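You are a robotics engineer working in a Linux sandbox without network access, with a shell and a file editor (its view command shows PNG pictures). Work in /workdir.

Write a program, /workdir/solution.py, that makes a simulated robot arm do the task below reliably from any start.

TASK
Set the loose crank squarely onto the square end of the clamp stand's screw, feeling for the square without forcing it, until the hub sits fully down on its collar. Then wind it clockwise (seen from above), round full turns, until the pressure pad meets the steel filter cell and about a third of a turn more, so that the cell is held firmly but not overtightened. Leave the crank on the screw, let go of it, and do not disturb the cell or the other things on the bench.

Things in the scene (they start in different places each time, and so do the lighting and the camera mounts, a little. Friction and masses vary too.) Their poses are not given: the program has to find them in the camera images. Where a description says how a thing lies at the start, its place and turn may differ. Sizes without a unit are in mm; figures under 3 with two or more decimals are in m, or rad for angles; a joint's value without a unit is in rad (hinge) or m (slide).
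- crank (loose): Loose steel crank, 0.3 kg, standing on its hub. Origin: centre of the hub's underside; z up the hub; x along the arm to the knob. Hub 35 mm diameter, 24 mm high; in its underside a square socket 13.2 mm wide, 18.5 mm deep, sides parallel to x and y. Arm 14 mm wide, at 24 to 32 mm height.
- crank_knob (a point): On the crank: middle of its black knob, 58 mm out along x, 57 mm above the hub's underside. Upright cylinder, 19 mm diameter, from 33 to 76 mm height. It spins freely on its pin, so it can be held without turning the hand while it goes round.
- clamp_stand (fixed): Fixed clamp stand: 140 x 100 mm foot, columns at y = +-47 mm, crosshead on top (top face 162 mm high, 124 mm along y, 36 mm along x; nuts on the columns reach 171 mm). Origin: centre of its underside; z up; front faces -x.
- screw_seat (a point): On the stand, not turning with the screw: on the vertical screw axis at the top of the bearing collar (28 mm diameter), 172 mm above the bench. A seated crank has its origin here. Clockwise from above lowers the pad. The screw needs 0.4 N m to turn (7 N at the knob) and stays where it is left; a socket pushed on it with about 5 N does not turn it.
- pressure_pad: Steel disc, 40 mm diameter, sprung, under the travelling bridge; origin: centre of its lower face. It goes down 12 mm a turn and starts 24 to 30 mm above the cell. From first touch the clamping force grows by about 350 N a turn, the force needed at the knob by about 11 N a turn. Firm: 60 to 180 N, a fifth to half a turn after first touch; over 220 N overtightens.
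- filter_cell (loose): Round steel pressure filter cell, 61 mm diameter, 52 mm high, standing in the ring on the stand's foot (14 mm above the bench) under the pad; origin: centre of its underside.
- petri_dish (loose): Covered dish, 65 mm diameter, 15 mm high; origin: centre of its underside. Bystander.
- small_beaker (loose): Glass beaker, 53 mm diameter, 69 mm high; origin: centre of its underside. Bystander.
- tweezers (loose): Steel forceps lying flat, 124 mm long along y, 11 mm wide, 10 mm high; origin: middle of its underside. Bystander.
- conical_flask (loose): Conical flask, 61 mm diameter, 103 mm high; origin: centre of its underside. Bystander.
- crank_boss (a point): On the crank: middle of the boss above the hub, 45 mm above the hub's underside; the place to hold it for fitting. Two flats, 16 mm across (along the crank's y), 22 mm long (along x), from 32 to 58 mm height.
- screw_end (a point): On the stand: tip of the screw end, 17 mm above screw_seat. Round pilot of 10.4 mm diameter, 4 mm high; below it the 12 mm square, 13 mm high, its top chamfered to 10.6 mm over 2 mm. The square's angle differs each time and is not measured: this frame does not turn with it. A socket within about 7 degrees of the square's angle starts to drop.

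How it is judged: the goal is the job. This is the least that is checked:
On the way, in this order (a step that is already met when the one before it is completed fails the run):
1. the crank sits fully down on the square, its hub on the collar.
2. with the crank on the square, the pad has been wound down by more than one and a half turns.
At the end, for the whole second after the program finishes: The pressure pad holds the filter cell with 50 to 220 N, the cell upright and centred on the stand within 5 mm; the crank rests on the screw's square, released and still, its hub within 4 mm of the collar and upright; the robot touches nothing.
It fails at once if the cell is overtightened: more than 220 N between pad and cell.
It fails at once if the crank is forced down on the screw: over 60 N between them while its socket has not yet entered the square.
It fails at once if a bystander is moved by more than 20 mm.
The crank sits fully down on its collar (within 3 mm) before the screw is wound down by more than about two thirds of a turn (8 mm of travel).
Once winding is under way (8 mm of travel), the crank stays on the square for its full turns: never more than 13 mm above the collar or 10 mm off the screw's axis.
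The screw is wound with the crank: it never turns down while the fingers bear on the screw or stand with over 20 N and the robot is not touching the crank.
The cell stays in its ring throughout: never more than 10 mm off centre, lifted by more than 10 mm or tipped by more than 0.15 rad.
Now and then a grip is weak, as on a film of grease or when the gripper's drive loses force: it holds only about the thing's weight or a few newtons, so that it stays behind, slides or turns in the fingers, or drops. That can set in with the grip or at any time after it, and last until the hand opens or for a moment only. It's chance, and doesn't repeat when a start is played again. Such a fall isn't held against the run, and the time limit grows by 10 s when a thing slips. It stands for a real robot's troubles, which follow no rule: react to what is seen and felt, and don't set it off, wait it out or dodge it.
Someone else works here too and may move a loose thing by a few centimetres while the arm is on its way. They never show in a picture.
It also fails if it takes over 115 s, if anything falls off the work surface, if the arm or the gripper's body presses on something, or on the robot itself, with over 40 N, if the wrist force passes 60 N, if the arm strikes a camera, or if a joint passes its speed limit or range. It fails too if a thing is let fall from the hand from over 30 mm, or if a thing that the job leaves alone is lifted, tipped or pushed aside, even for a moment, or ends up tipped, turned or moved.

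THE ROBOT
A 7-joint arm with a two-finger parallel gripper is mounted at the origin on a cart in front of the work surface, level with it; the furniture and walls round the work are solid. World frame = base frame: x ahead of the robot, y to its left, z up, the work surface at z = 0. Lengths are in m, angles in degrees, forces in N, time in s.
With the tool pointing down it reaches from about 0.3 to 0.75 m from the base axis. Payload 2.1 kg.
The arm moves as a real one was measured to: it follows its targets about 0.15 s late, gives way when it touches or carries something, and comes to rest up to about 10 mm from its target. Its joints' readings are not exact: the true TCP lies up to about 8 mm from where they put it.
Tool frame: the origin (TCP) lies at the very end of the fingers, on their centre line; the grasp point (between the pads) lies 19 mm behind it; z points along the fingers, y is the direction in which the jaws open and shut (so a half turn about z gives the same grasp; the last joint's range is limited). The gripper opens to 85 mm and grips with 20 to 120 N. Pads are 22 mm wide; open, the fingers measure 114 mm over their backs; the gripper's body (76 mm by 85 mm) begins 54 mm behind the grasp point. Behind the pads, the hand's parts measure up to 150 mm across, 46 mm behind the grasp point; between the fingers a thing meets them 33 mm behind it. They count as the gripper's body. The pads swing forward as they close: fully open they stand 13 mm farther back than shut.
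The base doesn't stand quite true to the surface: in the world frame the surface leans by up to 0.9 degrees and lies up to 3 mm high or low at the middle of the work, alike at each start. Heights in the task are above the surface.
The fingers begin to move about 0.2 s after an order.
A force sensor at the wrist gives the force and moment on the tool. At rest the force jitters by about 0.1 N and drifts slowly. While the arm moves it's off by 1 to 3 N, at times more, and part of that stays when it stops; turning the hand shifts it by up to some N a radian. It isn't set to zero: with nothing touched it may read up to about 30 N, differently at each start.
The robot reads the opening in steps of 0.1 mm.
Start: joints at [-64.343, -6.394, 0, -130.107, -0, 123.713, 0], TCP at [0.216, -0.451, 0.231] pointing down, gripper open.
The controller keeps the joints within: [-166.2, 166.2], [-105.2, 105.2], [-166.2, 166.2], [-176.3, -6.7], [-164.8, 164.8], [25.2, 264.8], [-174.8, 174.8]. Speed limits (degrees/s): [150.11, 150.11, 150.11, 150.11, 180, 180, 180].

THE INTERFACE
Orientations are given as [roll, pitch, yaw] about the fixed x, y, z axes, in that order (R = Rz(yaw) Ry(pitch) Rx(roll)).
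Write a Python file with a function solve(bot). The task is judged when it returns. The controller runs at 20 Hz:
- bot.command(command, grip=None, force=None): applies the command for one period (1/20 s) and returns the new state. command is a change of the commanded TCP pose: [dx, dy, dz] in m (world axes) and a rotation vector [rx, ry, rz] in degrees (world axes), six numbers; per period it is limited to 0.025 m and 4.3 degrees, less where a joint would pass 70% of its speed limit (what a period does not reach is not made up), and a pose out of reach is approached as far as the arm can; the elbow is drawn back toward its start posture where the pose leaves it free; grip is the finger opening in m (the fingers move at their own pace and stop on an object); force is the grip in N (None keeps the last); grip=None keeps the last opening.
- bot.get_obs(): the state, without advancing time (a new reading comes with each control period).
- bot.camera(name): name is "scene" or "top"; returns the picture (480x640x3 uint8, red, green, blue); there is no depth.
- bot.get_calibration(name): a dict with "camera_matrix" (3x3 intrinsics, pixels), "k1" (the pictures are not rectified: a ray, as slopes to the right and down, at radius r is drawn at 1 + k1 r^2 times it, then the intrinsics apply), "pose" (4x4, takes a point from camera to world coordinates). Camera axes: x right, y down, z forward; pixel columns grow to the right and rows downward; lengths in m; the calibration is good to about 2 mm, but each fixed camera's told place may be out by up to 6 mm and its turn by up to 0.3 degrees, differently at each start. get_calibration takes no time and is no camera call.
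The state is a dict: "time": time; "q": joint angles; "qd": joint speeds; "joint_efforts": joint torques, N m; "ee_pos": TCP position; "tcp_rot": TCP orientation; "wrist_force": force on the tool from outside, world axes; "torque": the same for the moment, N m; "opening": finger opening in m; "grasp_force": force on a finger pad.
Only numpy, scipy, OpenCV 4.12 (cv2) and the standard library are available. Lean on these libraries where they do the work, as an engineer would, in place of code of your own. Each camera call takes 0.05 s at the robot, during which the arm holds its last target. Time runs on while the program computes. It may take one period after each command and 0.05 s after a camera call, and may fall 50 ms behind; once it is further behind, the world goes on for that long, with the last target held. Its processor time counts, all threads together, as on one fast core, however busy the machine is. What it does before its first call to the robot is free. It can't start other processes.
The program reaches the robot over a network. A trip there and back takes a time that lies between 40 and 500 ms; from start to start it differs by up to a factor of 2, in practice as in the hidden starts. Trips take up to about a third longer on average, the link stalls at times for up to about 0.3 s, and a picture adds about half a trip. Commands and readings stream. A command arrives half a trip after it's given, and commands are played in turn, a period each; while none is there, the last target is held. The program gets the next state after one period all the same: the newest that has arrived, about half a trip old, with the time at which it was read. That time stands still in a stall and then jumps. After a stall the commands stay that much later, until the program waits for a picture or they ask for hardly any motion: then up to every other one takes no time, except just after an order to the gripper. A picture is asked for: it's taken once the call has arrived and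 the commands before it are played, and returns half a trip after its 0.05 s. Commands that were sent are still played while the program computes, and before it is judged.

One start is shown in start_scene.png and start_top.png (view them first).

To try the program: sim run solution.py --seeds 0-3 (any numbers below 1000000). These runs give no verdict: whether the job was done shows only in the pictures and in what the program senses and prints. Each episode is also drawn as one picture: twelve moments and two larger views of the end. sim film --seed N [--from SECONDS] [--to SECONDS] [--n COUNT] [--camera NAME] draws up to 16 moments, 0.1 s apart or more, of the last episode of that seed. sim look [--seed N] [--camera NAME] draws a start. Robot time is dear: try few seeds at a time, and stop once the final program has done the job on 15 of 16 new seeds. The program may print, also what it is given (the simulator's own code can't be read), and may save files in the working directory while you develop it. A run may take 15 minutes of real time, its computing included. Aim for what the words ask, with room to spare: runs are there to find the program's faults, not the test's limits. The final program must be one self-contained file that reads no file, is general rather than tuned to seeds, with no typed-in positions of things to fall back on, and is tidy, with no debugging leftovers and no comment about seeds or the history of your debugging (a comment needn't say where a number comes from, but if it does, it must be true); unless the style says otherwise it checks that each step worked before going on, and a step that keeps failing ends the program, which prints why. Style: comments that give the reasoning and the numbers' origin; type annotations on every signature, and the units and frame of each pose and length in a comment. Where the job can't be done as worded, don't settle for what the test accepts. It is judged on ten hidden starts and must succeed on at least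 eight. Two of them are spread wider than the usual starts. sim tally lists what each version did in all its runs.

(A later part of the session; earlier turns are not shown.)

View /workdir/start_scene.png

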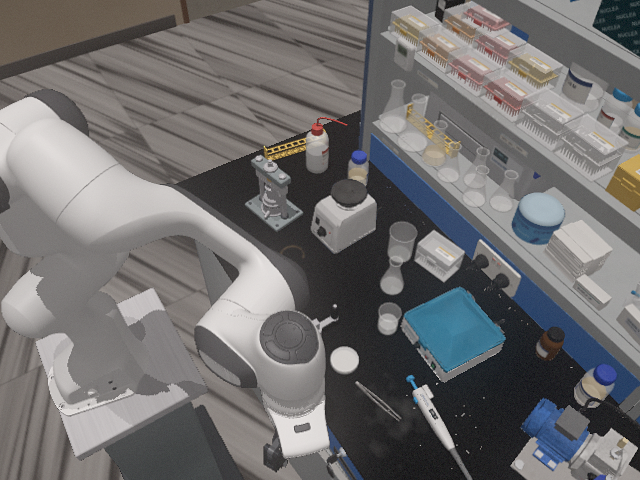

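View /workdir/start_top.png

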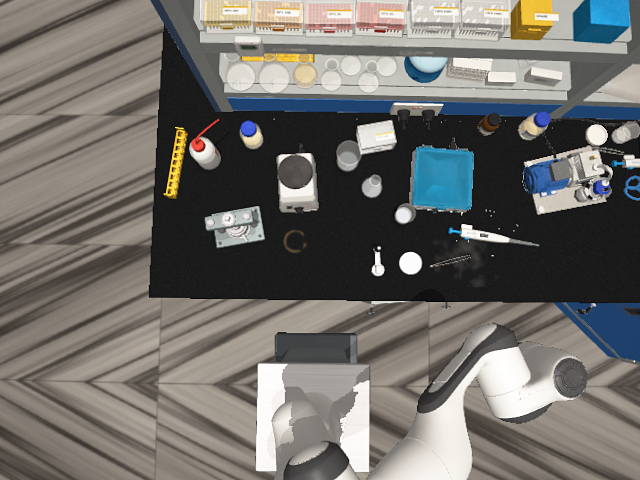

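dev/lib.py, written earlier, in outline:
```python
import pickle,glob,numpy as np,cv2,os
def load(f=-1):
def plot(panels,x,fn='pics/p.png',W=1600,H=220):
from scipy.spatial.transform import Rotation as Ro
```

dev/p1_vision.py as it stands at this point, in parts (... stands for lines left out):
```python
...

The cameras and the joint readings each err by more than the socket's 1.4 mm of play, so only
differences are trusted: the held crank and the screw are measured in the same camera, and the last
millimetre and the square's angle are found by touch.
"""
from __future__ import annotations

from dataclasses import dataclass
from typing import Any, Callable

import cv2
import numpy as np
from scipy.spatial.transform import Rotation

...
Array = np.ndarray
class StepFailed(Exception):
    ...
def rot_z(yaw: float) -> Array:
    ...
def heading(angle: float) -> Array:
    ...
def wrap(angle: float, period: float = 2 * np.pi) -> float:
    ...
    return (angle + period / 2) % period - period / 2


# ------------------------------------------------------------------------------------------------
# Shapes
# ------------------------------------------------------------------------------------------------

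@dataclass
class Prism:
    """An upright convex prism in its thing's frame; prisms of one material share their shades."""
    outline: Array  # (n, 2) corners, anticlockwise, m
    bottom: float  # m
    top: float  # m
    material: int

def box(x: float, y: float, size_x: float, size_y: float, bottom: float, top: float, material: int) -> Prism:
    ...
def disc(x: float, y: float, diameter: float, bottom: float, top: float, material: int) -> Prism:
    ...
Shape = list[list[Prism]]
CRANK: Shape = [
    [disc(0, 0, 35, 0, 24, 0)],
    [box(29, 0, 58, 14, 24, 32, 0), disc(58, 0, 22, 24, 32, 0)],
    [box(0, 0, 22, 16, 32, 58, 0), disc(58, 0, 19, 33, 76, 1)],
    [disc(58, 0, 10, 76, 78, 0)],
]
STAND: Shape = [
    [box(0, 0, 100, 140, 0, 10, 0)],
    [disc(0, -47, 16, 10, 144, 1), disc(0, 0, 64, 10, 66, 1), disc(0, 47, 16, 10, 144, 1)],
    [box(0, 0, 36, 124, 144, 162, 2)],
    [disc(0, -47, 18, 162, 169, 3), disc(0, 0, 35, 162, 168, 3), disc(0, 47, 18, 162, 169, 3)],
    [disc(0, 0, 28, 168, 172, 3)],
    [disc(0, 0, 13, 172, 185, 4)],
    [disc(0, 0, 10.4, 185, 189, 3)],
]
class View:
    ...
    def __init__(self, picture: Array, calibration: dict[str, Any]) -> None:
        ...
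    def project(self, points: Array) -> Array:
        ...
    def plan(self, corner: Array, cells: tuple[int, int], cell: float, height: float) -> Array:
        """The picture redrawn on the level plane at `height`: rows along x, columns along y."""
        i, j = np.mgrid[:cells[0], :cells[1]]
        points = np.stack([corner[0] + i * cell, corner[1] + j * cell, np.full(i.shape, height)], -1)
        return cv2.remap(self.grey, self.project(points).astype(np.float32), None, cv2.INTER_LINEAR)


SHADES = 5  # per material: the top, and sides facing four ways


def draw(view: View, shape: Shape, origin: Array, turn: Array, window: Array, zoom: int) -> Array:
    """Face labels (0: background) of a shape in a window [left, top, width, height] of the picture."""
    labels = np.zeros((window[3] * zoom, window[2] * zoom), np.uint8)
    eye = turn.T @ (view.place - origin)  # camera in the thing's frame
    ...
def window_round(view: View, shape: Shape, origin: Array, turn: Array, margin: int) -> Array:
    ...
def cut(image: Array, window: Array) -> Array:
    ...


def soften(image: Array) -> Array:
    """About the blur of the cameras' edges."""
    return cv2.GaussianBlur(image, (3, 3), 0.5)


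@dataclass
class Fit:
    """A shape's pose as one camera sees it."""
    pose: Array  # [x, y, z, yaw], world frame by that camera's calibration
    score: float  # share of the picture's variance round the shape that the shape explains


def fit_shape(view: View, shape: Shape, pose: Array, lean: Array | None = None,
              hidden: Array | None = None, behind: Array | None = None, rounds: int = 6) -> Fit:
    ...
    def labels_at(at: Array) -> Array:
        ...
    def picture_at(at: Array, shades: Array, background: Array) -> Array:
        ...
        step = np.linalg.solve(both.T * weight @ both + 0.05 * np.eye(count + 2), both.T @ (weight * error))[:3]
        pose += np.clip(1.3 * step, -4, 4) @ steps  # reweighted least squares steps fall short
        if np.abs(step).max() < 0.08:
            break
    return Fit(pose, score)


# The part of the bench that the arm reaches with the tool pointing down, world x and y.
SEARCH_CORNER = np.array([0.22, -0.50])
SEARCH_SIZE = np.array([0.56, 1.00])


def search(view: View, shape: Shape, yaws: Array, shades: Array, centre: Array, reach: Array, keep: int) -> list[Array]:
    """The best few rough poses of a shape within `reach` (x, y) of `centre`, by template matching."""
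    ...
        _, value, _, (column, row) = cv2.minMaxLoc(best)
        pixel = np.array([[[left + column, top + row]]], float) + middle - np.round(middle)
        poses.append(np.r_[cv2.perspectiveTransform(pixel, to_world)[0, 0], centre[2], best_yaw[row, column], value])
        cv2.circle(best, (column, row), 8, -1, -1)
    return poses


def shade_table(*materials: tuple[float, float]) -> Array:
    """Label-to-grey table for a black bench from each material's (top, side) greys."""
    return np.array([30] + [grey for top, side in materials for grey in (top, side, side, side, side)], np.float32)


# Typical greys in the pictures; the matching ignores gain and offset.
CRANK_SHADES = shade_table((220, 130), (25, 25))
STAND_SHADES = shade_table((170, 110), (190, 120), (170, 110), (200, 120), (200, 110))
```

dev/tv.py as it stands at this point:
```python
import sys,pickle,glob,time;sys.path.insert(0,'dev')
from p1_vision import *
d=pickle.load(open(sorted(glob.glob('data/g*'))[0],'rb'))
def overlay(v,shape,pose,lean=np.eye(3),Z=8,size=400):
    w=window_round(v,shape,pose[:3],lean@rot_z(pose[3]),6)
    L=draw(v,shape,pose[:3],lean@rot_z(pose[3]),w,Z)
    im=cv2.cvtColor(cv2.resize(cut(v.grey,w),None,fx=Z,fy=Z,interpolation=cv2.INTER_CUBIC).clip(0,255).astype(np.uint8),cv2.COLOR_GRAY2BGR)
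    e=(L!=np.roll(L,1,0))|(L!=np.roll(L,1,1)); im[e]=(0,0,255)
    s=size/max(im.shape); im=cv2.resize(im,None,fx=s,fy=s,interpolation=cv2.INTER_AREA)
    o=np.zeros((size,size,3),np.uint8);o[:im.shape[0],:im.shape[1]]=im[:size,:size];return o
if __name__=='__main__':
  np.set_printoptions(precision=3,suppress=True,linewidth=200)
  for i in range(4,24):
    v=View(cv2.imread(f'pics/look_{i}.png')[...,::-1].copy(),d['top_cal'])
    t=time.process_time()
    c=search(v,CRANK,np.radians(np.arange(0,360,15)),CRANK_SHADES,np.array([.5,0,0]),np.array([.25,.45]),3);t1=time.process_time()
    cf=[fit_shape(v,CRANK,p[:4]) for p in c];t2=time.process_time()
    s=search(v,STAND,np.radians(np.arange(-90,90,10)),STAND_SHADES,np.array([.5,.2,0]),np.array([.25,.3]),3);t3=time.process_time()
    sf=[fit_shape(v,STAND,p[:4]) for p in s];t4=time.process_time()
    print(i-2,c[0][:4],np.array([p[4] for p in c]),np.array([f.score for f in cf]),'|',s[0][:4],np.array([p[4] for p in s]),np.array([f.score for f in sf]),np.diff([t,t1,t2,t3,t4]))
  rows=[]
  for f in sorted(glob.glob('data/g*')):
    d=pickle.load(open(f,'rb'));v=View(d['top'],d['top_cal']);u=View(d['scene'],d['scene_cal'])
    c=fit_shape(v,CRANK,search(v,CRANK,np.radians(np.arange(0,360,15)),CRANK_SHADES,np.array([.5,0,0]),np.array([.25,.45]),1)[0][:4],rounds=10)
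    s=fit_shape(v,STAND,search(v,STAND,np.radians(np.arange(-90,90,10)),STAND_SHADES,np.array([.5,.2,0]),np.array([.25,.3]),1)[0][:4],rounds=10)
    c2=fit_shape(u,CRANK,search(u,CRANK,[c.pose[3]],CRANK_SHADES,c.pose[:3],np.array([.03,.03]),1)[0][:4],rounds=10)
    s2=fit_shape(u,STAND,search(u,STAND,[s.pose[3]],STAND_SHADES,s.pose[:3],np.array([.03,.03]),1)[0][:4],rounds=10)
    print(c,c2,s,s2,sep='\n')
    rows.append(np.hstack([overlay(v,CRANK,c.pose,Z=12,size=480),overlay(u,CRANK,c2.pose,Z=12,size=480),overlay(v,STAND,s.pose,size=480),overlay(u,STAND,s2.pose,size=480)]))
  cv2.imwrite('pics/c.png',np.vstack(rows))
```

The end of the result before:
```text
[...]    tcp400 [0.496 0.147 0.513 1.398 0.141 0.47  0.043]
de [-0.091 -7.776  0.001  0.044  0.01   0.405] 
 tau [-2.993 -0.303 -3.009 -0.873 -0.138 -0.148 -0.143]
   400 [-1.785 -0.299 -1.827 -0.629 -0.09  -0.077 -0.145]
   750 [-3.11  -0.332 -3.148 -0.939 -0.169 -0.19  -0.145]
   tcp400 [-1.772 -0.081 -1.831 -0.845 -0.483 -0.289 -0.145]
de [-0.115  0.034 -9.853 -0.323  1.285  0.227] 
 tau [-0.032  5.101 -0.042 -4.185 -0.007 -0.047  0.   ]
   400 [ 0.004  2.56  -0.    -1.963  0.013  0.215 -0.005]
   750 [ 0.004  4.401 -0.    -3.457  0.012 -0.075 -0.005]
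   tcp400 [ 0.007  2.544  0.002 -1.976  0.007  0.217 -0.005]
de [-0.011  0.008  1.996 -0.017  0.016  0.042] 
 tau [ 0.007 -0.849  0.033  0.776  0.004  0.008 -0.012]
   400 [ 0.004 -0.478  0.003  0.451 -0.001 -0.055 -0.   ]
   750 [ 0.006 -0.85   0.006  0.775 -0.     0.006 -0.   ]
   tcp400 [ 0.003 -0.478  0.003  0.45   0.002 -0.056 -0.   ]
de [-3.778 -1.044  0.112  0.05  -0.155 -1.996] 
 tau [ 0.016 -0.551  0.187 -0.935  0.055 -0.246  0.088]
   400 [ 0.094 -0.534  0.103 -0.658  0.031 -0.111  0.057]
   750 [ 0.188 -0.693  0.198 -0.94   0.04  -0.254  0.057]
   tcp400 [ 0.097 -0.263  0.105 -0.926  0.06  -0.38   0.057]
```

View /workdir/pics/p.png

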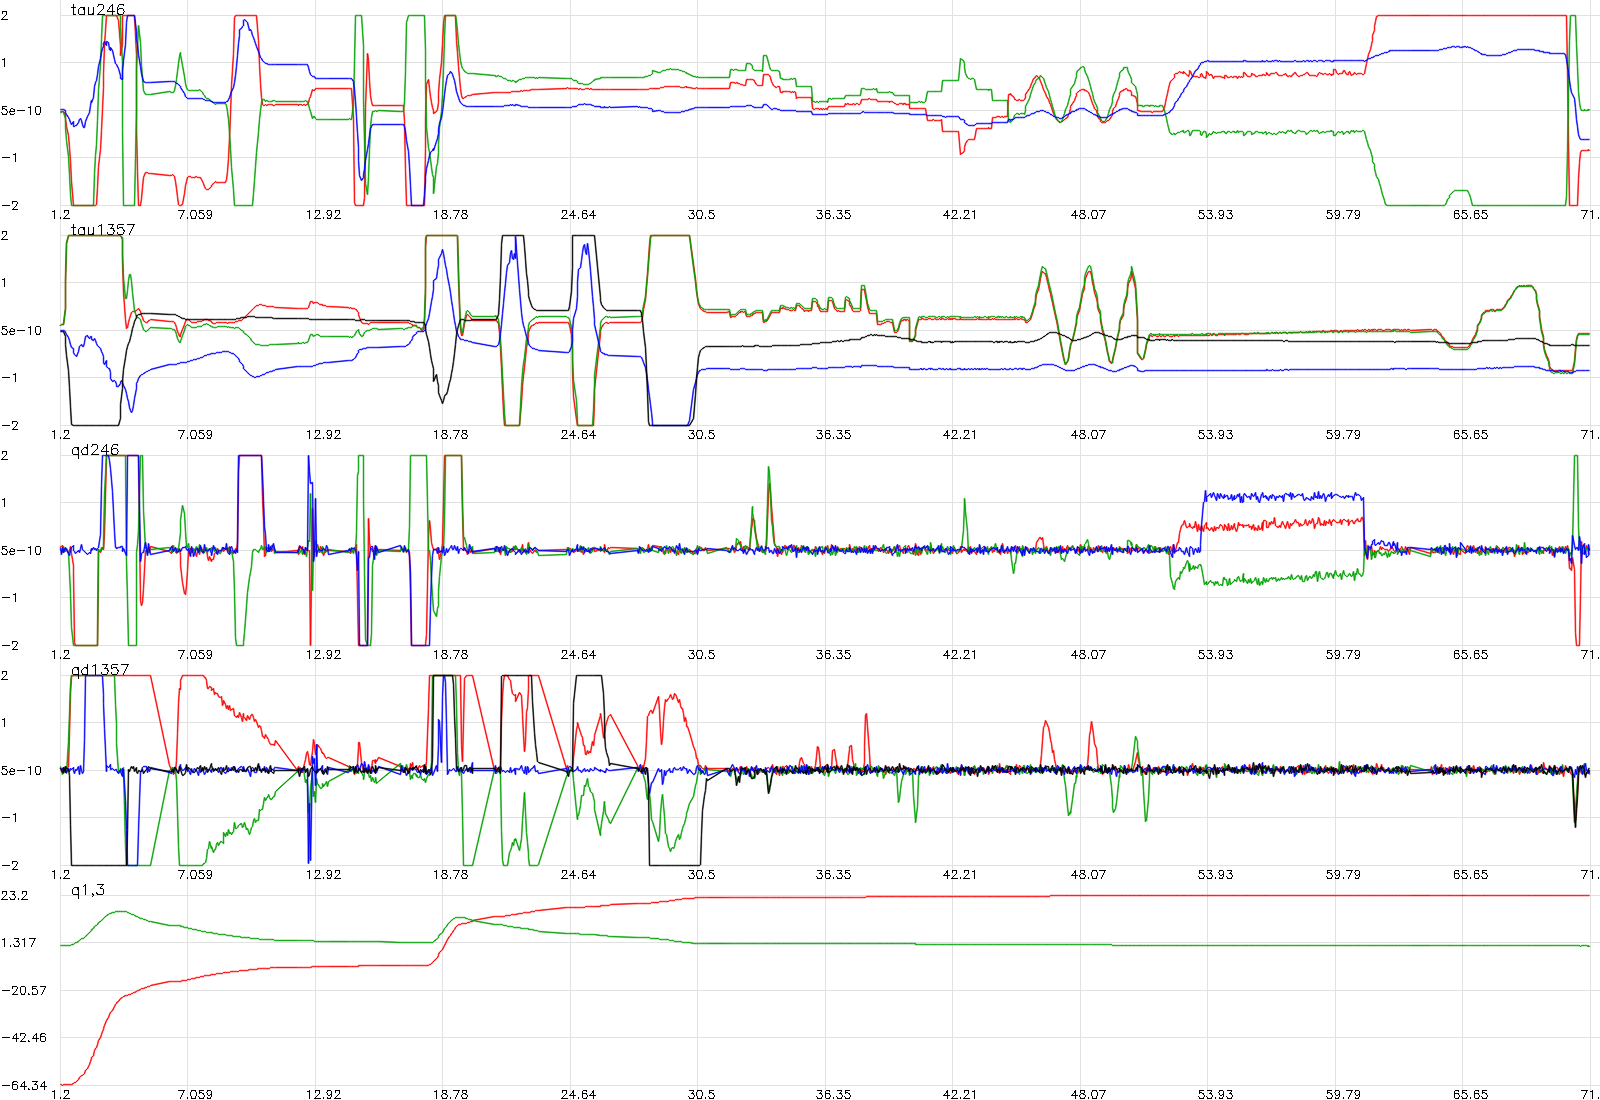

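```bash
cd /workdir; python3 - <<'E'
s=open('dev/p1_vision.py').read()
a=s.index("# The part of the bench that the arm");b=s.index("def shade_table")
s=s[:a]+'''def search(view: View, shape: Shape, yaws: Array, shades: Array, centre: Array, reach: Array) -> tuple[float, Array]:
    """Correlation and rough pose of the best match of a shape within `reach` (x, y) of `centre`."""
    corners = centre + np.array([[-1, -1, 0], [1, -1, 0], [1, 1, 0], [-1, 1, 0]]) * np.r_[reach, 0]
    outline, middle = view.project(corners), view.project(centre)
    # Over a small patch of a level plane, pixels map to the world by a homography.
    to_world = cv2.getPerspectiveTransform(outline.astype(np.float32), corners[:, :2].astype(np.float32))
    allowed = np.zeros(view.grey.shape, np.uint8)
    cv2.fillConvexPoly(allowed, np.round(outline).astype(np.int32), 1)
    region = np.array(cv2.boundingRect(allowed))
    best = (-1.0, np.r_[centre, 0.0])
    if not allowed.any():
        return best
    pad = 150  # pixels; more than any template's size
    padded = cv2.copyMakeBorder(view.grey, pad, pad, pad, pad, cv2.BORDER_REPLICATE)
    for yaw in yaws:
        window = window_round(view, shape, centre, rot_z(yaw), 3)
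        labels = draw(view, shape, centre, rot_z(yaw), window, 3)
        size = (int(window[2]), int(window[3]))
        template = soften(cv2.resize(shades[labels], size, interpolation=cv2.INTER_AREA))
        mask = cv2.dilate(cv2.resize((labels > 0).astype(np.float32), size), np.ones((5, 5), np.uint8))
        start = region[:2] + window[:2] - np.round(middle).astype(int) + pad
        part = cut(padded, np.r_[start, region[2:] + size - 1])
        match = np.nan_to_num(cv2.matchTemplate(part, template, cv2.TM_CCOEFF_NORMED, mask=mask), posinf=0, neginf=0)
        _, value, _, spot = cv2.minMaxLoc(match, cut(allowed, region))
        if value > best[0]:
            pixel = region[:2] + spot + middle - np.round(middle)
            best = (value, np.r_[cv2.perspectiveTransform(pixel.reshape(1, 1, 2), to_world)[0, 0], centre[2], yaw])
    return best


def find_on_bench(view: View, shape: Shape, yaws: Array, shades: Array) -> Fit:
    """The best fit of a shape anywhere the arm can work.

    The search runs at half size, for speed, and in tiles, as the parallax changes across the bench.
    """
    small, reach = view.halved(), np.array([0.25, 0.125])  # tiles cover x 0.25 to 0.75, y -0.5 to 0.5
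    matches = [search(small, shape, yaws, shades, np.array([0.5, y, 0.0]), reach) for y in (-0.375, -0.125, 0.125, 0.375)]
    spacing, fits = yaws[1] - yaws[0], []
    for _, pose in sorted(matches, key=lambda match: -match[0])[:2]:
        _, pose = search(view, shape, pose[3] + spacing * np.linspace(-1, 1, 5), shades, pose[:3], np.full(2, 0.025))
        fits.append(fit_shape(view, shape, pose))
        if fits[-1].score > 0.75:  # other things on the bench score about 0.5 to 0.7
            break
    return max(fits, key=lambda fit: fit.score)


'''+s[b:]
a=s.index("    def plan(");b=s.index("SHADES = 5")
s=s[:a]+'''    def halved(self) -> View:
        """The same view with half as many pixels each way."""
        small = copy.copy(self)
        small.grey = cv2.resize(self.grey, None, fx=0.5, fy=0.5, interpolation=cv2.INTER_AREA)
        small.matrix = np.array([[0.5, 0, -0.25], [0, 0.5, -0.25], [0, 0, 1]]) @ self.matrix
        return small


'''+s[b:]
s=s.replace("from dataclasses","import copy\nfrom dataclasses")
open('dev/p1_vision.py','w').write(s)
E
cat > dev/tv2.py <<'E'
from tv import *
np.set_printoptions(precision=3,suppress=True,linewidth=200)
for i in range(4,24):
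    v=View(cv2.imread(f'pics/look_{i}.png')[...,::-1].copy(),d['top_cal'])
    t=time.process_time()
    c=find_on_bench(v,CRANK,np.radians(np.arange(0,360,20)),CRANK_SHADES);t1=time.process_time()
    s=find_on_bench(v,STAND,np.radians(np.arange(-90,90,15)),STAND_SHADES)
    print(i-2,c,s,t1-t,time.process_time()-t1)
E
OPENBLAS_NUM_THREADS=1 python3 dev/tv2.py
cat > dev/p2_arm.py <<'E'


# ------------------------------------------------------------------------------------------------
# Arm
# ------------------------------------------------------------------------------------------------

PERIOD = 0.05  # s
TOOL_DOWN = np.diag([1.0, -1.0, -1.0])  # tool axes in the world at yaw 0


class Arm:
    """Moves a chosen point of the downward-pointing hand.

    The arm is a soft spring with dry friction in its joints, so it stops millimetres short. `trim`
    is what has to be added to the wanted pose to make up for that; it is learned from the readings.
    """

    def __init__(self, bot: Any) -> None:
        self.bot = bot
        self.state = bot.get_obs()
        self.recent = [self.state]
        self.point = np.zeros(3)  # the point that is steered, tool frame
        self.goal = self.position()  # where that point is wanted, world frame
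        self.yaw = self.measured_yaw()  # wanted yaw of the hand, not wrapped
        self.trim = np.zeros(6)  # shift (m) and rotation vector (rad), world axes
        self.sent = (self.goal.copy(), rot_z(self.yaw) @ TOOL_DOWN)  # the controller's TCP target
        self.zero = np.zeros(6)  # wrist force and moment when nothing is touched
        self.watch: Callable[[], None] | None = None  # run after every period; may raise

    def axes(self) -> Array:
        """Measured tool axes in the world frame."""
        return Rotation.from_euler("xyz", self.state["tcp_rot"], degrees=True).as_matrix()

    def position(self) -> Array:
        """Measured place of the steered point, world frame."""
        return self.state["ee_pos"] + self.axes() @ self.point

    def measured_yaw(self) -> float:
        """Measured yaw of the hand."""
        return float(np.radians(self.state["tcp_rot"][2]))

    def wrench(self, periods: int = 2) -> Array:
        """Outside force (N) and moment (N m), world axes, averaged over the last periods."""
        return np.mean([np.r_[s["wrist_force"], s["torque"]] for s in self.recent[-periods:]], 0) - self.zero

    def tare(self) -> None:
        """Take the present load as zero."""
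        self.zero = self.zero + self.wrench(5)

    def steer(self, point: Array) -> None:
        """Steer another point of the hand (tool frame) from now on, without moving."""
        self.goal = self.goal + self.sent[1] @ (point - self.point)
        self.point = np.array(point, float)

    def step(self, extra: Array | float = 0.0, grip: float | None = None, force: float | None = None) -> None:
        """Send goal, trim and a passing `extra` shift (world frame) for one period."""
        axes = Rotation.from_rotvec(self.trim[3:]).as_matrix() @ rot_z(self.yaw) @ TOOL_DOWN
        shift = self.goal + self.trim[:3] + extra - axes @ self.point - self.sent[0]
        turn = Rotation.from_matrix(axes @ self.sent[1].T).as_rotvec()
        # Stay inside the controller's limits, for what it cuts off would be lost to `sent`.
        shift *= min(1.0, 0.022 / max(np.linalg.norm(shift), 1e-9))
        turn *= min(1.0, 0.07 / max(np.linalg.norm(turn), 1e-9))
        self.sent = (self.sent[0] + shift, Rotation.from_rotvec(turn).as_matrix() @ self.sent[1])
        self.state = self.bot.command(np.r_[shift, np.degrees(turn)], grip, force)
        self.recent = self.recent[-19:] + [self.state]
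        if self.watch:
            self.watch()

    def learn(self, vertical: bool = True) -> None:
        """Integrate the pose error into the trim, slowly enough for a loop delay of 0.7 s."""
        if self.state["time"] == self.recent[-2]["time"]:
            return  # the link has stalled; this error has been counted already
        turn = Rotation.from_matrix(rot_z(self.yaw) @ TOOL_DOWN @ self.axes().T).as_rotvec()
        error = np.r_[self.goal - self.position(), turn]
        error[2] *= vertical
        # Small errors get a larger gain, or crossing the friction's dead band would take too long.
        error[:3] += 0.0008 * np.tanh(error[:3] / 0.0006)
        limit = np.array([0.015] * 3 + [0.04] * 3)
        self.trim = np.clip(self.trim + PERIOD * np.clip(error, -limit / 2.5, limit / 2.5), -limit, limit)

    def hold(self, seconds: float, learn: bool = False) -> None:
        """Keep the goal for a while."""
        for _ in range(round(seconds / PERIOD)):
            self.step()
            if learn:
                self.learn()

    def move(self, goal: Array, yaw: float | None = None, speed: float = 0.2) -> None:
        """Go straight to `goal` (world frame), easing in and out, at a mean `speed` in m/s."""
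        start, start_yaw = self.goal.copy(), self.yaw
        yaw = start_yaw if yaw is None else yaw
        distance = float(np.linalg.norm(goal - start))
        # At most 0.8 rad/s on average, and about 0.6 m/s^2 so that the soft arm does not swing.
        seconds = max(distance / speed, abs(yaw - start_yaw) / 0.8, np.sqrt(8 * distance), 0.2)
        for share in (1 - np.cos(np.linspace(0, np.pi, int(seconds / PERIOD) + 2)[1:])) / 2:
            self.goal, self.yaw = start + share * (goal - start), start_yaw + share * (yaw - start_yaw)
            self.step()

    def rest(self) -> None:
        """Wait until the readings show that the hand has arrived and stands still."""
        self.hold(0.35)
        for _ in range(30):
            first, last = self.recent[-4], self.recent[-1]
            span = last["time"] - first["time"]
            if (span > 0.1 and np.linalg.norm(last["ee_pos"] - first["ee_pos"]) < 0.004 * span
                    and abs(last["qd"][6]) < 8):
                return
            self.step()

    def look(self, camera: str) -> View:
        """A picture, with the state brought up to date."""
        view = View(self.bot.camera(camera), self.bot.get_calibration(camera))
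        self.step()
        return view
E
cat > dev/e2.py <<'E'
def solve(bot):
    arm=Arm(bot)
    def rep(n):dbg(n,(arm.position()-arm.goal)*1000,arm.trim[:3]*1000,arm.state['tcp_rot'],arm.wrench(4),arm.state['opening'],round(arm.state['grasp_force']))
    top=arm.look('top');sc=arm.look('scene')
    c=find_on_bench(top,CRANK,np.radians(np.arange(0,360,20)),CRANK_SHADES).pose
    s=find_on_bench(top,STAND,np.radians(np.arange(-90,90,15)),STAND_SHADES).pose
    s2=fit_shape(sc,STAND,search(sc,STAND,[s[3]],STAND_SHADES,s[:3],np.full(2,.03))[1]).pose
    dbg(c,s,s2); c[:2]+=(s2-s)[:2]/2;S=(s+s2)[:3]/2
    yaw=wrap(c[3],np.pi); flip=abs(wrap(yaw-c[3]))>1
    arm.step(grip=.05)
    arm.move(c[:3]+[0,0,.2],yaw,.25);arm.move(c[:3]+[0,0,.13]);arm.rest();arm.look('scene');arm.tare();rep('hover')
    while arm.goal[2]>.032:
        arm.goal[2]-=.002;arm.step();arm.learn(False)
    arm.rest();rep('down');arm.step(grip=0,force=80);arm.hold(1);rep('closed')
    arm.steer(np.array([0,0,arm.position()[2]]))
    arm.move(arm.goal+[0,0,.04]);arm.rest();rep('lift')
    if arm.state['grasp_force']<40:return
    arm.move(arm.goal+[0,0,.18])
    for off,y in[((0,-.07,.22),.2),((0,-.07,.22),-.4),((0,-.07,.22),1.2),((0,0,.225),1.2),((0,0,.225),.4)]:
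        arm.move(S+off,y);arm.rest();arm.look('scene');rep('pic')
    arm.move(S+[.008,0,.215]);arm.hold(.3);arm.tare()
    while arm.wrench()[2]<2 and arm.goal[2]>.15:
        arm.goal[2]-=.0005;arm.step();arm.learn(False)
    arm.rest();rep('touch');z0=arm.position()[2];dbg(arm.position());arm.look('scene')
    arm.goal[2]+=(arm.wrench()[2]-4)/1200
    arm.move(arm.goal-[.008,0,0]);arm.hold(2)
    r=heading(np.arctan2(S[1],S[0]));t=np.cross([0,0,1],r)
    for i in range(260):
        a=i/26*2*np.pi;R=.002+i/26*.0013
        arm.step(r*np.cos(a)*(R+.001)+t*np.sin(a)*R)
        if arm.position()[2]<z0-.0025:break
    dbg('spiral',i,arm.position());arm.goal[:2]=arm.position()[:2];arm.goal[2]-=.005;arm.hold(1);rep('in');dbg(arm.position())
    z1=arm.position()[2]
    if z1>z0-.0025:return
    for i in range(110):
        if arm.position()[2]<z0-.0075:break
        arm.yaw-=np.radians(1);arm.step()
    rep('turned %d'%i);arm.yaw=arm.measured_yaw()
    for i in range(60):
        if arm.wrench()[2]<10:arm.goal[2]-=.0005
        arm.step()
    rep('seat');dbg(arm.position());arm.look('scene')
    arm.step(grip=.04);arm.hold(.8);arm.move(arm.goal+[0,0,.06]);arm.rest();arm.look('scene')
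E
cat dev/p1_vision.py dev/p2_arm.py dev/e2.py dev/logwrap.py > dev/run.py; sim run dev/run.py --seeds 0
```

```text
2 Fit(pose=array([ 0.528, -0.067,  0.   , -0.058]), score=0.908306476551606) Fit(pose=array([ 0.526,  0.33 ,  0.   , -0.251]), score=0.7944713974375364) 2.181396295 1.9162623000000005
3 Fit(pose=array([ 0.513, -0.144,  0.   ,  1.291]), score=0.9506090951400235) Fit(pose=array([0.531, 0.276, 0.   , 0.08 ]), score=0.8152567077242543) 2.1057607989999996 1.9017943390000003
4 Fit(pose=array([ 0.461, -0.08 ,  0.   ,  0.928]), score=0.9654382713014351) Fit(pose=array([ 0.507,  0.248,  0.   , -0.266]), score=0.9013571187045203) 2.1373810659999997 1.8874748090000004
5 Fit(pose=array([ 0.461, -0.095,  0.   ,  1.669]), score=0.9396892286867712) Fit(pose=array([ 0.503,  0.223,  0.   , -0.134]), score=0.8765978303438288) 2.157312761 1.8342048699999989
6 Fit(pose=array([0.494, 0.   , 0.   , 3.818]), score=0.9625923928541491) Fit(pose=array([ 0.485,  0.323,  0.   , -0.098]), score=0.8120628714346764) 1.9609923579999986 1.7919769490000022
7 Fit(pose=array([ 0.598, -0.129,  0.   ,  4.073]), score=0.9571880976567417) Fit(pose=array([ 0.64 ,  0.356,  0.   , -0.168]), score=0.8118196925365009) 1.9512479899999988 1.6596352420000002
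8 Fit(pose=array([ 0.472, -0.062,  0.   ,  1.611]), score=0.956747812162114) Fit(pose=array([0.615, 0.249, 0.   , 0.23 ]), score=0.8348733417767042) 1.9148832389999981 1.936133967
9 Fit(pose=array([ 0.607, -0.181,  0.   ,  3.13 ]), score=0.9172706105529986) Fit(pose=array([0.538, 0.257, 0.   , 0.19 ]), score=0.8180547222405328) 1.9759545989999978 2.011988282000001
10 Fit(pose=array([ 0.453, -0.049,  0.   ,  4.719]), score=0.8956817429081069) Fit(pose=array([ 0.536,  0.293,  0.   , -0.214]), score=0.8935639857200339) 2.0091828900000053 1.837429140999994
11 Fit(pose=array([ 0.453, -0.172,  0.   ,  1.333]), score=0.9326584571892247) Fit(pose=array([ 0.404,  0.368,  0.   , -0.342]), score=0.8044918135745632) 2.014476752 1.783867721
12 Fit(pose=array([ 0.392, -0.438,  0.   ,  1.72 ]), score=0.6183800858627619) Fit(pose=array([ 0.535,  0.31 ,  0.   , -0.252]), score=0.8690758192519451) 2.2134670650000032 1.7460519529999985
13 Fit(pose=array([ 0.523, -0.22 ,  0.   ,  0.286]), score=0.9413947890147228) Fit(pose=array([ 0.531,  0.206,  0.   , -0.142]), score=0.8981618213598012) 1.8569028100000011 1.7462655269999985
14 Fit(pose=array([0.445, 0.068, 0.   , 4.722]), score=0.9149018945787234) Fit(pose=array([0.578, 0.303, 0.   , 0.279]), score=0.8902408116188473) 2.027115796000004 1.8576395209999959
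15 Fit(pose=array([ 0.458, -0.057,  0.   ,  4.421]), score=0.9611269825707859) Fit(pose=array([ 0.432,  0.268,  0.   , -0.313]), score=0.8909125038606521) 2.0844946930000035 2.055843158000002
16 Fit(pose=array([ 0.46 , -0.222,  0.   ,  0.163]), score=0.9316240676613671) Fit(pose=array([ 0.569,  0.289,  0.   , -0.095]), score=0.8421151910530585) 2.209964982999999 1.9472335600000008
17 Fit(pose=array([ 0.493, -0.05 ,  0.   ,  5.412]), score=0.9434628651371938) Fit(pose=array([ 0.514,  0.263,  0.   , -0.066]), score=0.785728515996511) 2.161556943000001 1.9112266500000032
18 Fit(pose=array([ 0.493, -0.102,  0.   ,  2.247]), score=0.9473223775270895) Fit(pose=array([ 0.521,  0.341,  0.   , -0.287]), score=0.7543831046496421) 2.1207776770000066 1.9951745469999906
19 Fit(pose=array([0.5  , 0.056, 0.   , 5.864]), score=0.9494018126150056) Fit(pose=array([ 0.524,  0.325,  0.   , -0.273]), score=0.8421246847365603) 2.189971029000006 1.922218333999993
20 Fit(pose=array([0.535, 0.   , 0.   , 1.351]), score=0.8877033234119134) Fit(pose=array([0.425, 0.337, 0.   , 0.038]), score=0.7834355324337466) 2.100647803000001 1.9212325820000018
21 Fit(pose=array([ 0.46 , -0.067,  0.   ,  5.625]), score=0.9320084029547521) Fit(pose=array([ 0.463,  0.329,  0.   , -0.306]), score=0.796822302707712) 1.9639609050000075 2.0428555010000053
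seed 0: ran (47.83 s, 1.14 s of it while the program computed)
  peaks (forces smoothed over 0.04 s; joint_speed as a share of its limit): {'wrist_N': 12.97, 'joint_speed': 0.38}
  printed:
    1.9 [ 0.4931 -0.0663  0.      0.7578] [ 0.4929  0.207   0.     -0.3407] [ 0.488   0.21    0.     -0.3429]
    6.4 hover [-3.3895  2.3542 -1.4697] [0. 0. 0.] [-178.5931    0.0653   43.4026] [-0.0072  0.0374 -0.0037  0.002  -0.0011 -0.0009] 0.050008000000000004 0
    9.6 down [0.3454 0.0235 1.0009] [ 4.3436 -1.7613  0.    ] [179.8545   0.024   43.374 ] [-0.0153  0.0526 -0.1211  0.0375  0.0271 -0.0048] 0.050008000000000004 0
    10.6 closed [ 4.027  -1.4753  3.1384] [ 4.3436 -1.7613  0.    ] [179.2129  -0.1788  43.4099] [-1.2183 -0.0505  5.9001 -0.0453  0.3444 -0.0193] 0.014497000000000001 84
    12.1 lift [ 7.1342 -2.5887 -5.9568] [ 4.3436 -1.7613  0.    ] [178.3562  -0.36    43.5225] [ 0.0659 -0.1213 -3.5308  0.0485  0.1055  0.0013] 0.014497000000000001 82
    15.8 pic [ 4.5801 -4.3889 -4.5801] [ 4.3436 -1.7613  0.    ] [178.5231  -1.6541  11.9653] [ 0.1362  1.0322 -3.3529  0.1118  0.1523  0.0273] 0.014497000000000001 82
    17.6 pic [ 3.835  -3.2863 -4.6195] [ 4.3436 -1.7613  0.    ] [179.9106  -1.9624 -22.4881] [ 1.0096  2.0004 -3.237   0.1895  0.1611  0.061 ] 0.014497000000000001 82
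    20.6 pic [ 2.8058  0.48   -4.5003] [ 4.3436 -1.7613  0.    ] [178.4788  -0.504   67.3373] [ 0.3629 -0.9906 -3.5071 -0.0188  0.0512 -0.0007] 0.014497000000000001 82
    22.5 pic [ 3.2601  0.0233 -5.0163] [ 4.3436 -1.7613  0.    ] [178.5896  -0.5443  69.0155] [ 0.4053 -0.9585 -3.2543 -0.0244  0.0374 -0.0098] 0.014497000000000001 82
    24.7 pic [ 3.2104 -0.3917 -5.0755] [ 4.3436 -1.7613  0.    ] [179.4302  -1.3531  23.1796] [ 0.0538  0.6829 -3.2882  0.0386  0.1293  0.0169] 0.014497000000000001 82
    29.1 touch [4.1242 0.9553 5.7017] [7.4269 4.0458 0.    ] [179.6569   0.1032  22.9012] [-0.8313 -0.1664  6.6506 -0.1584  0.3582 -0.0025] 0.014497000000000001 83
    29.1 [0.5026 0.2095 0.1872]
    36.0 spiral 80 [0.4933 0.2054 0.1836]
    36.9 in [2.4084 2.3279 2.8088] [7.4269 4.0458 0.    ] [179.6309  -0.2411  22.9416] [-1.906  -0.3086  6.3382 -0.1644  0.6524 -0.0035] 0.014497000000000001 83
    36.9 [0.4957 0.2077 0.1831]
    40.1 turned 63 [ 1.0542  0.9852 -0.6177] [7.4269 4.0458 0.    ] [179.777   -0.2919 -28.0625] [0.0932 3.6145 0.5547 0.6343 0.2838 0.0372] 0.014497000000000001 81
    43.1 seat [ 0.9809  1.8775 12.0754] [7.4269 4.0458 0.    ] [179.7799  -0.2882 -29.0593] [-2.2839  0.8877 15.281  -0.232   1.0718  0.034 ] 0.014497000000000001 84
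    43.1 [0.4943 0.2073 0.1704]
    /workdir/data/r226332_376.pkl
seed 0 drawn, picture: /workdir/pics/film_4_0.png
1 run
```

```bash
cd /workdir; cat > dev/a2.py <<'E'
import sys;sys.path.insert(0,'dev')
from lib import *
d=load();t=d['time'];m=t>24
plot([('xy',(d['ee_pos'][m,:2]-d['ee_pos'][m][-60,:2])*1000),('z',np.c_[d['ee_pos'][m,2],d['cmd'][m,2]]*1000),('F',d['wrist_force'][m]-d['wrist_force'][m][20]),('T',d['torque'][m]-d['torque'][m][20]),('yaw',np.c_[d['tcp_rot'][m,2],d['cmd'][m,5]])],t[m])
P=[p for p in d['pics'] if p[0]=='scene']
t=[cv2.resize(p[3][110:200,225:315,::-1],None,fx=5,fy=5,interpolation=cv2.INTER_CUBIC) for p in P[2:]]
cv2.imwrite('pics/c.png',np.vstack([np.hstack(t[i*4:i*4+4]) for i in range(2)]))
E
python3 dev/a2.py
```

View /workdir/pics/c.png

View /workdir/pics/p.png

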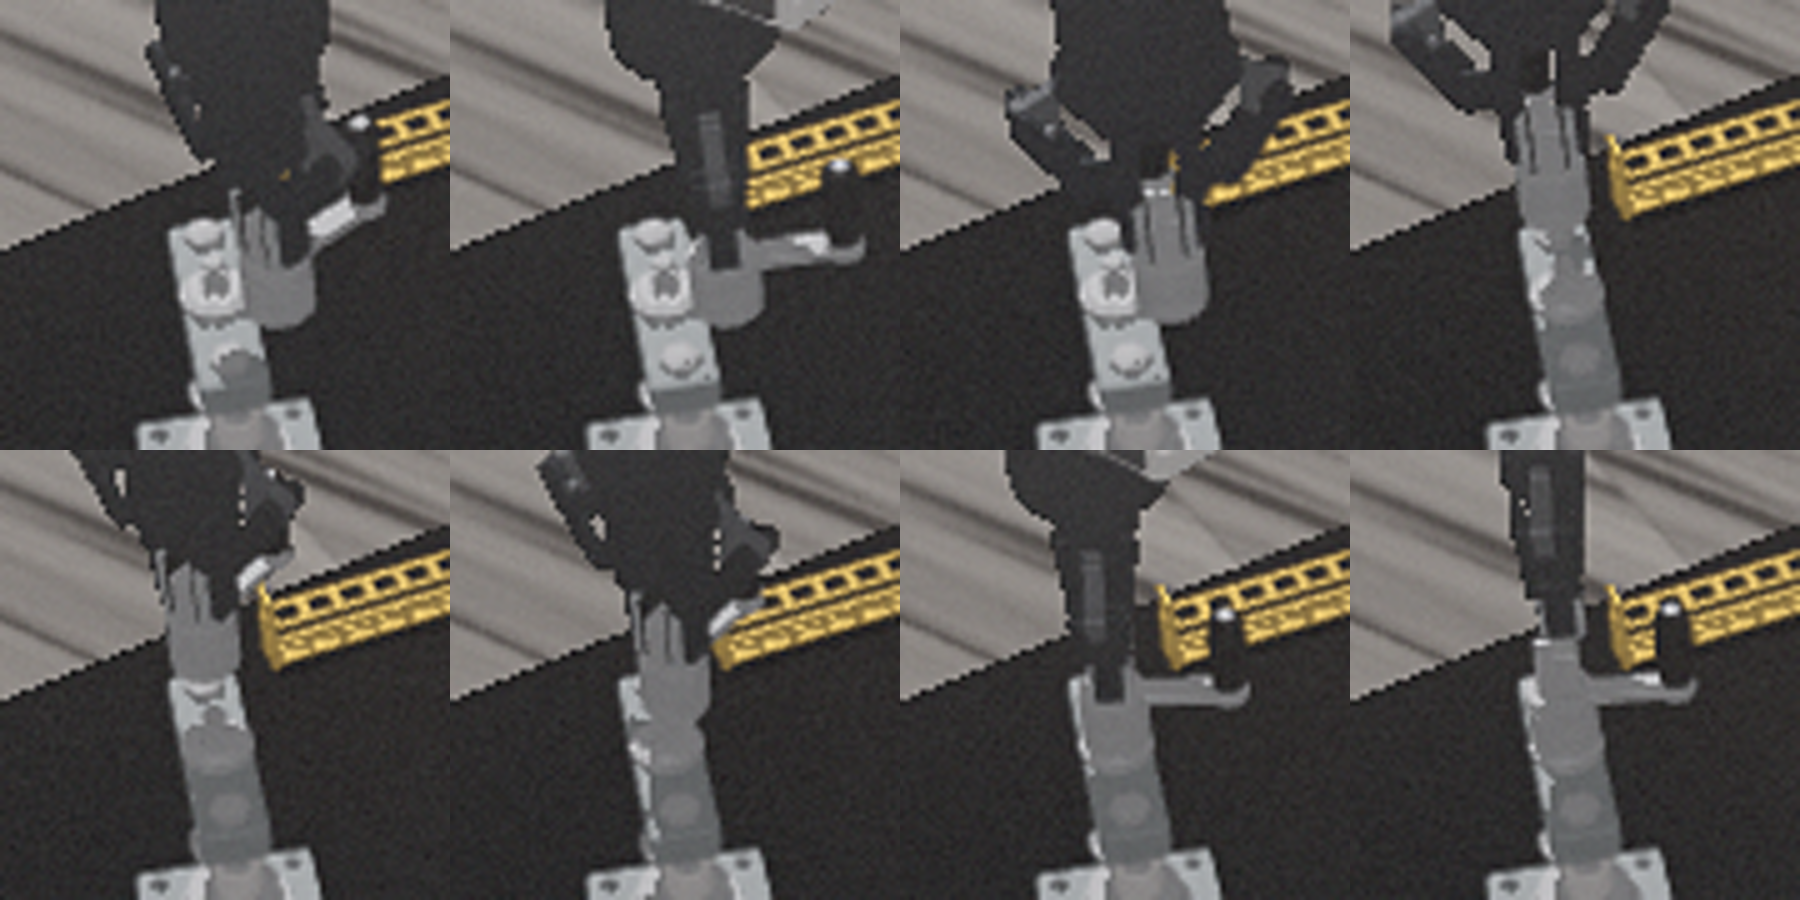

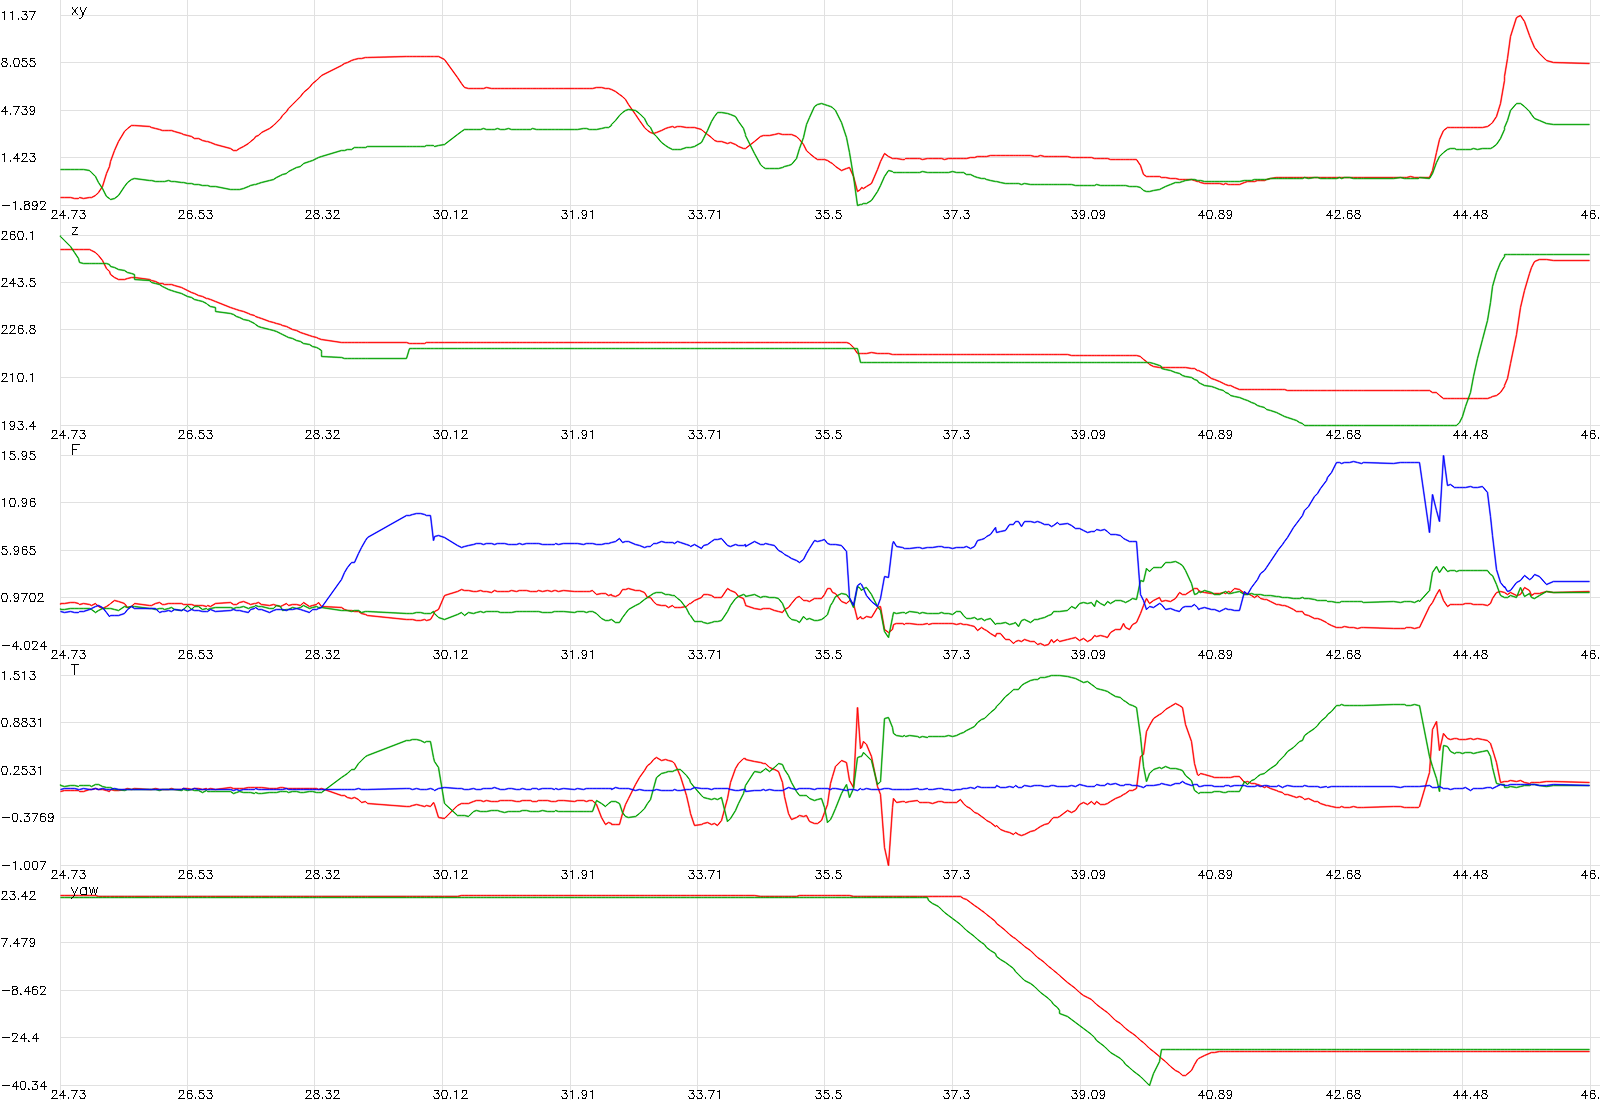

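```bash
cd /workdir; python3 - <<'E'
s=open('dev/p1_vision.py').read()
a=s.index("@dataclass\nclass Fit");b=s.index("def search(")
s=s[:a]+'''# A model turns its parameters into a shape, the shape's origin and its axes (world frame).
Model = Callable[[Array], tuple[Shape, Array, Array]]


@dataclass
class Fit:
    """A model's parameters as one camera sees them (world frame by that camera's calibration)."""
    pose: Array
    score: float  # share of the picture's variance round the shape that the shape explains


def fit_model(view: View, model: Model, start: Array, steps: Array, rounds: int = 8) -> Fit:
    """Refine a model's parameters by drawing it and comparing that with the picture.

    `steps` is each parameter's finite difference, about a quarter of a pixel, or 0 to keep it fixed.
    The light is unknown, so every face's shade is solved for by least squares. The background is
    filled in from round the outline, and Cauchy weights discount shadows and unmodelled detail.
    """
    zoom = 5
    pose = np.array(start, float)
    steps = np.diag(steps)[np.asarray(steps) > 0]
    window = window_round(view, *model(pose), 6)
    seen = cut(view.grey, window)
    size = (int(window[2]), int(window[3]))
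    count = 1 + SHADES * (1 + max(p.material for layer in model(pose)[0] for p in layer))
    pixel_of = np.arange(seen.size).reshape(seen.shape).repeat(zoom, 0).repeat(zoom, 1) * count

    def picture_at(at: Array, shades: Array, background: Array) -> Array:
        labels = draw(view, *model(at), window, zoom)
        body = cv2.resize(shades[labels], size, interpolation=cv2.INTER_AREA)
        clear = cv2.resize((labels == 0).astype(np.float32), size, interpolation=cv2.INTER_AREA)
        return soften(body) + soften(clear) * background

    score = 0.0
    for _ in range(rounds):
        cover = np.bincount((pixel_of + draw(view, *model(pose), window, zoom)).ravel(), minlength=seen.size * count)
        cover = soften((cover / zoom ** 2).astype(np.float32).reshape(*seen.shape, count))
        inside = (cover[..., 0] < 0.7).astype(np.uint8)
        if inside.sum() < 20:
            return Fit(pose, 0.0)
        near = cv2.dilate(inside, np.ones((7, 7), np.uint8)) > 0
        outside = (cv2.dilate(inside, np.ones((5, 5), np.uint8)) == 0).astype(np.float32)
        background = cv2.GaussianBlur(seen * outside, (0, 0), 1.5) / (cv2.GaussianBlur(outside, (0, 0), 1.5) + 1e-6)
        basis = cover[near][:, 1:].astype(float)
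        wanted = (seen - cover[..., 0] * background)[near]
        typical = np.median(seen[inside > 0])  # the shade given to faces that hardly show
        weight = np.ones(len(wanted))
        for _ in range(3):
            shades = np.linalg.solve(basis.T * weight @ basis + 0.05 * np.eye(count - 1),
                                     basis.T @ (weight * wanted) + 0.05 * typical)
            error = wanted - basis @ shades
            weight = 1 / (1 + (error / max(12.0, 3.5 * np.median(np.abs(error)))) ** 2)
        score = 1 - float(np.mean(error ** 2) / np.var(seen[near]))
        table = np.r_[0, shades].astype(np.float32)
        slopes = [(picture_at(pose + s, table, background) - picture_at(pose - s, table, background))[near] / 2
                  for s in steps]
        both = np.column_stack([*slopes, basis])  # the shades move with the step, or they would hold it back
        step = np.linalg.solve(both.T * weight @ both + 0.05 * np.eye(both.shape[1]), both.T @ (weight * error))
        step = step[:len(steps)]
        pose += np.clip(1.3 * step, -4, 4) @ steps  # reweighted least-squares steps fall short
        if np.abs(step).max() < 0.1:
            break
    return Fit(pose, score)


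def fit_shape(view: View, shape: Shape, pose: Array) -> Fit:
    """Refine x, y and yaw of a pose (world frame); one camera gives no depth, so z stays as given."""
    return fit_model(view, lambda at: (shape, at[:3], rot_z(at[3])), pose, np.array([0.0007, 0.0007, 0, 0.015]))


'''+s[b:]
open('dev/p1_vision.py','w').write(s)
E
cat > dev/a3.py <<'E'
import sys;sys.path.insert(0,'dev')
from lib import *
from tv import *
d=load();P=[p for p in d['pics'] if p[0]=='scene']
p=P[3];v=View(p[3],d['cal']['scene']);o=p[2]
R=Ro.from_euler('xyz',o['tcp_rot'],degrees=True).as_matrix()@np.diag([1,-1,-1.]);print(o['ee_pos'])
f=fit_model(v,lambda a:(CRANK,a[:3],R),np.r_[o['ee_pos']-[0,0,.034]],np.array([.0007,.0007,0]));print(f)
a=overlay(v,CRANK,np.r_[f.pose,0],R,Z=16,size=800)
b=cv2.resize(cv2.convertScaleAbs(p[3][128:182,255:309,::-1],alpha=1.8),(800,800),interpolation=cv2.INTER_NEAREST)
cv2.imwrite('pics/c.png',np.hstack([a,b]))
E
python3 dev/a3.py
```

View /workdir/pics/c.png

```text
[0.493 0.136 0.25 ]
Fit(pose=array([0.49 , 0.139, 0.216]), score=0.5873410413215305)
```

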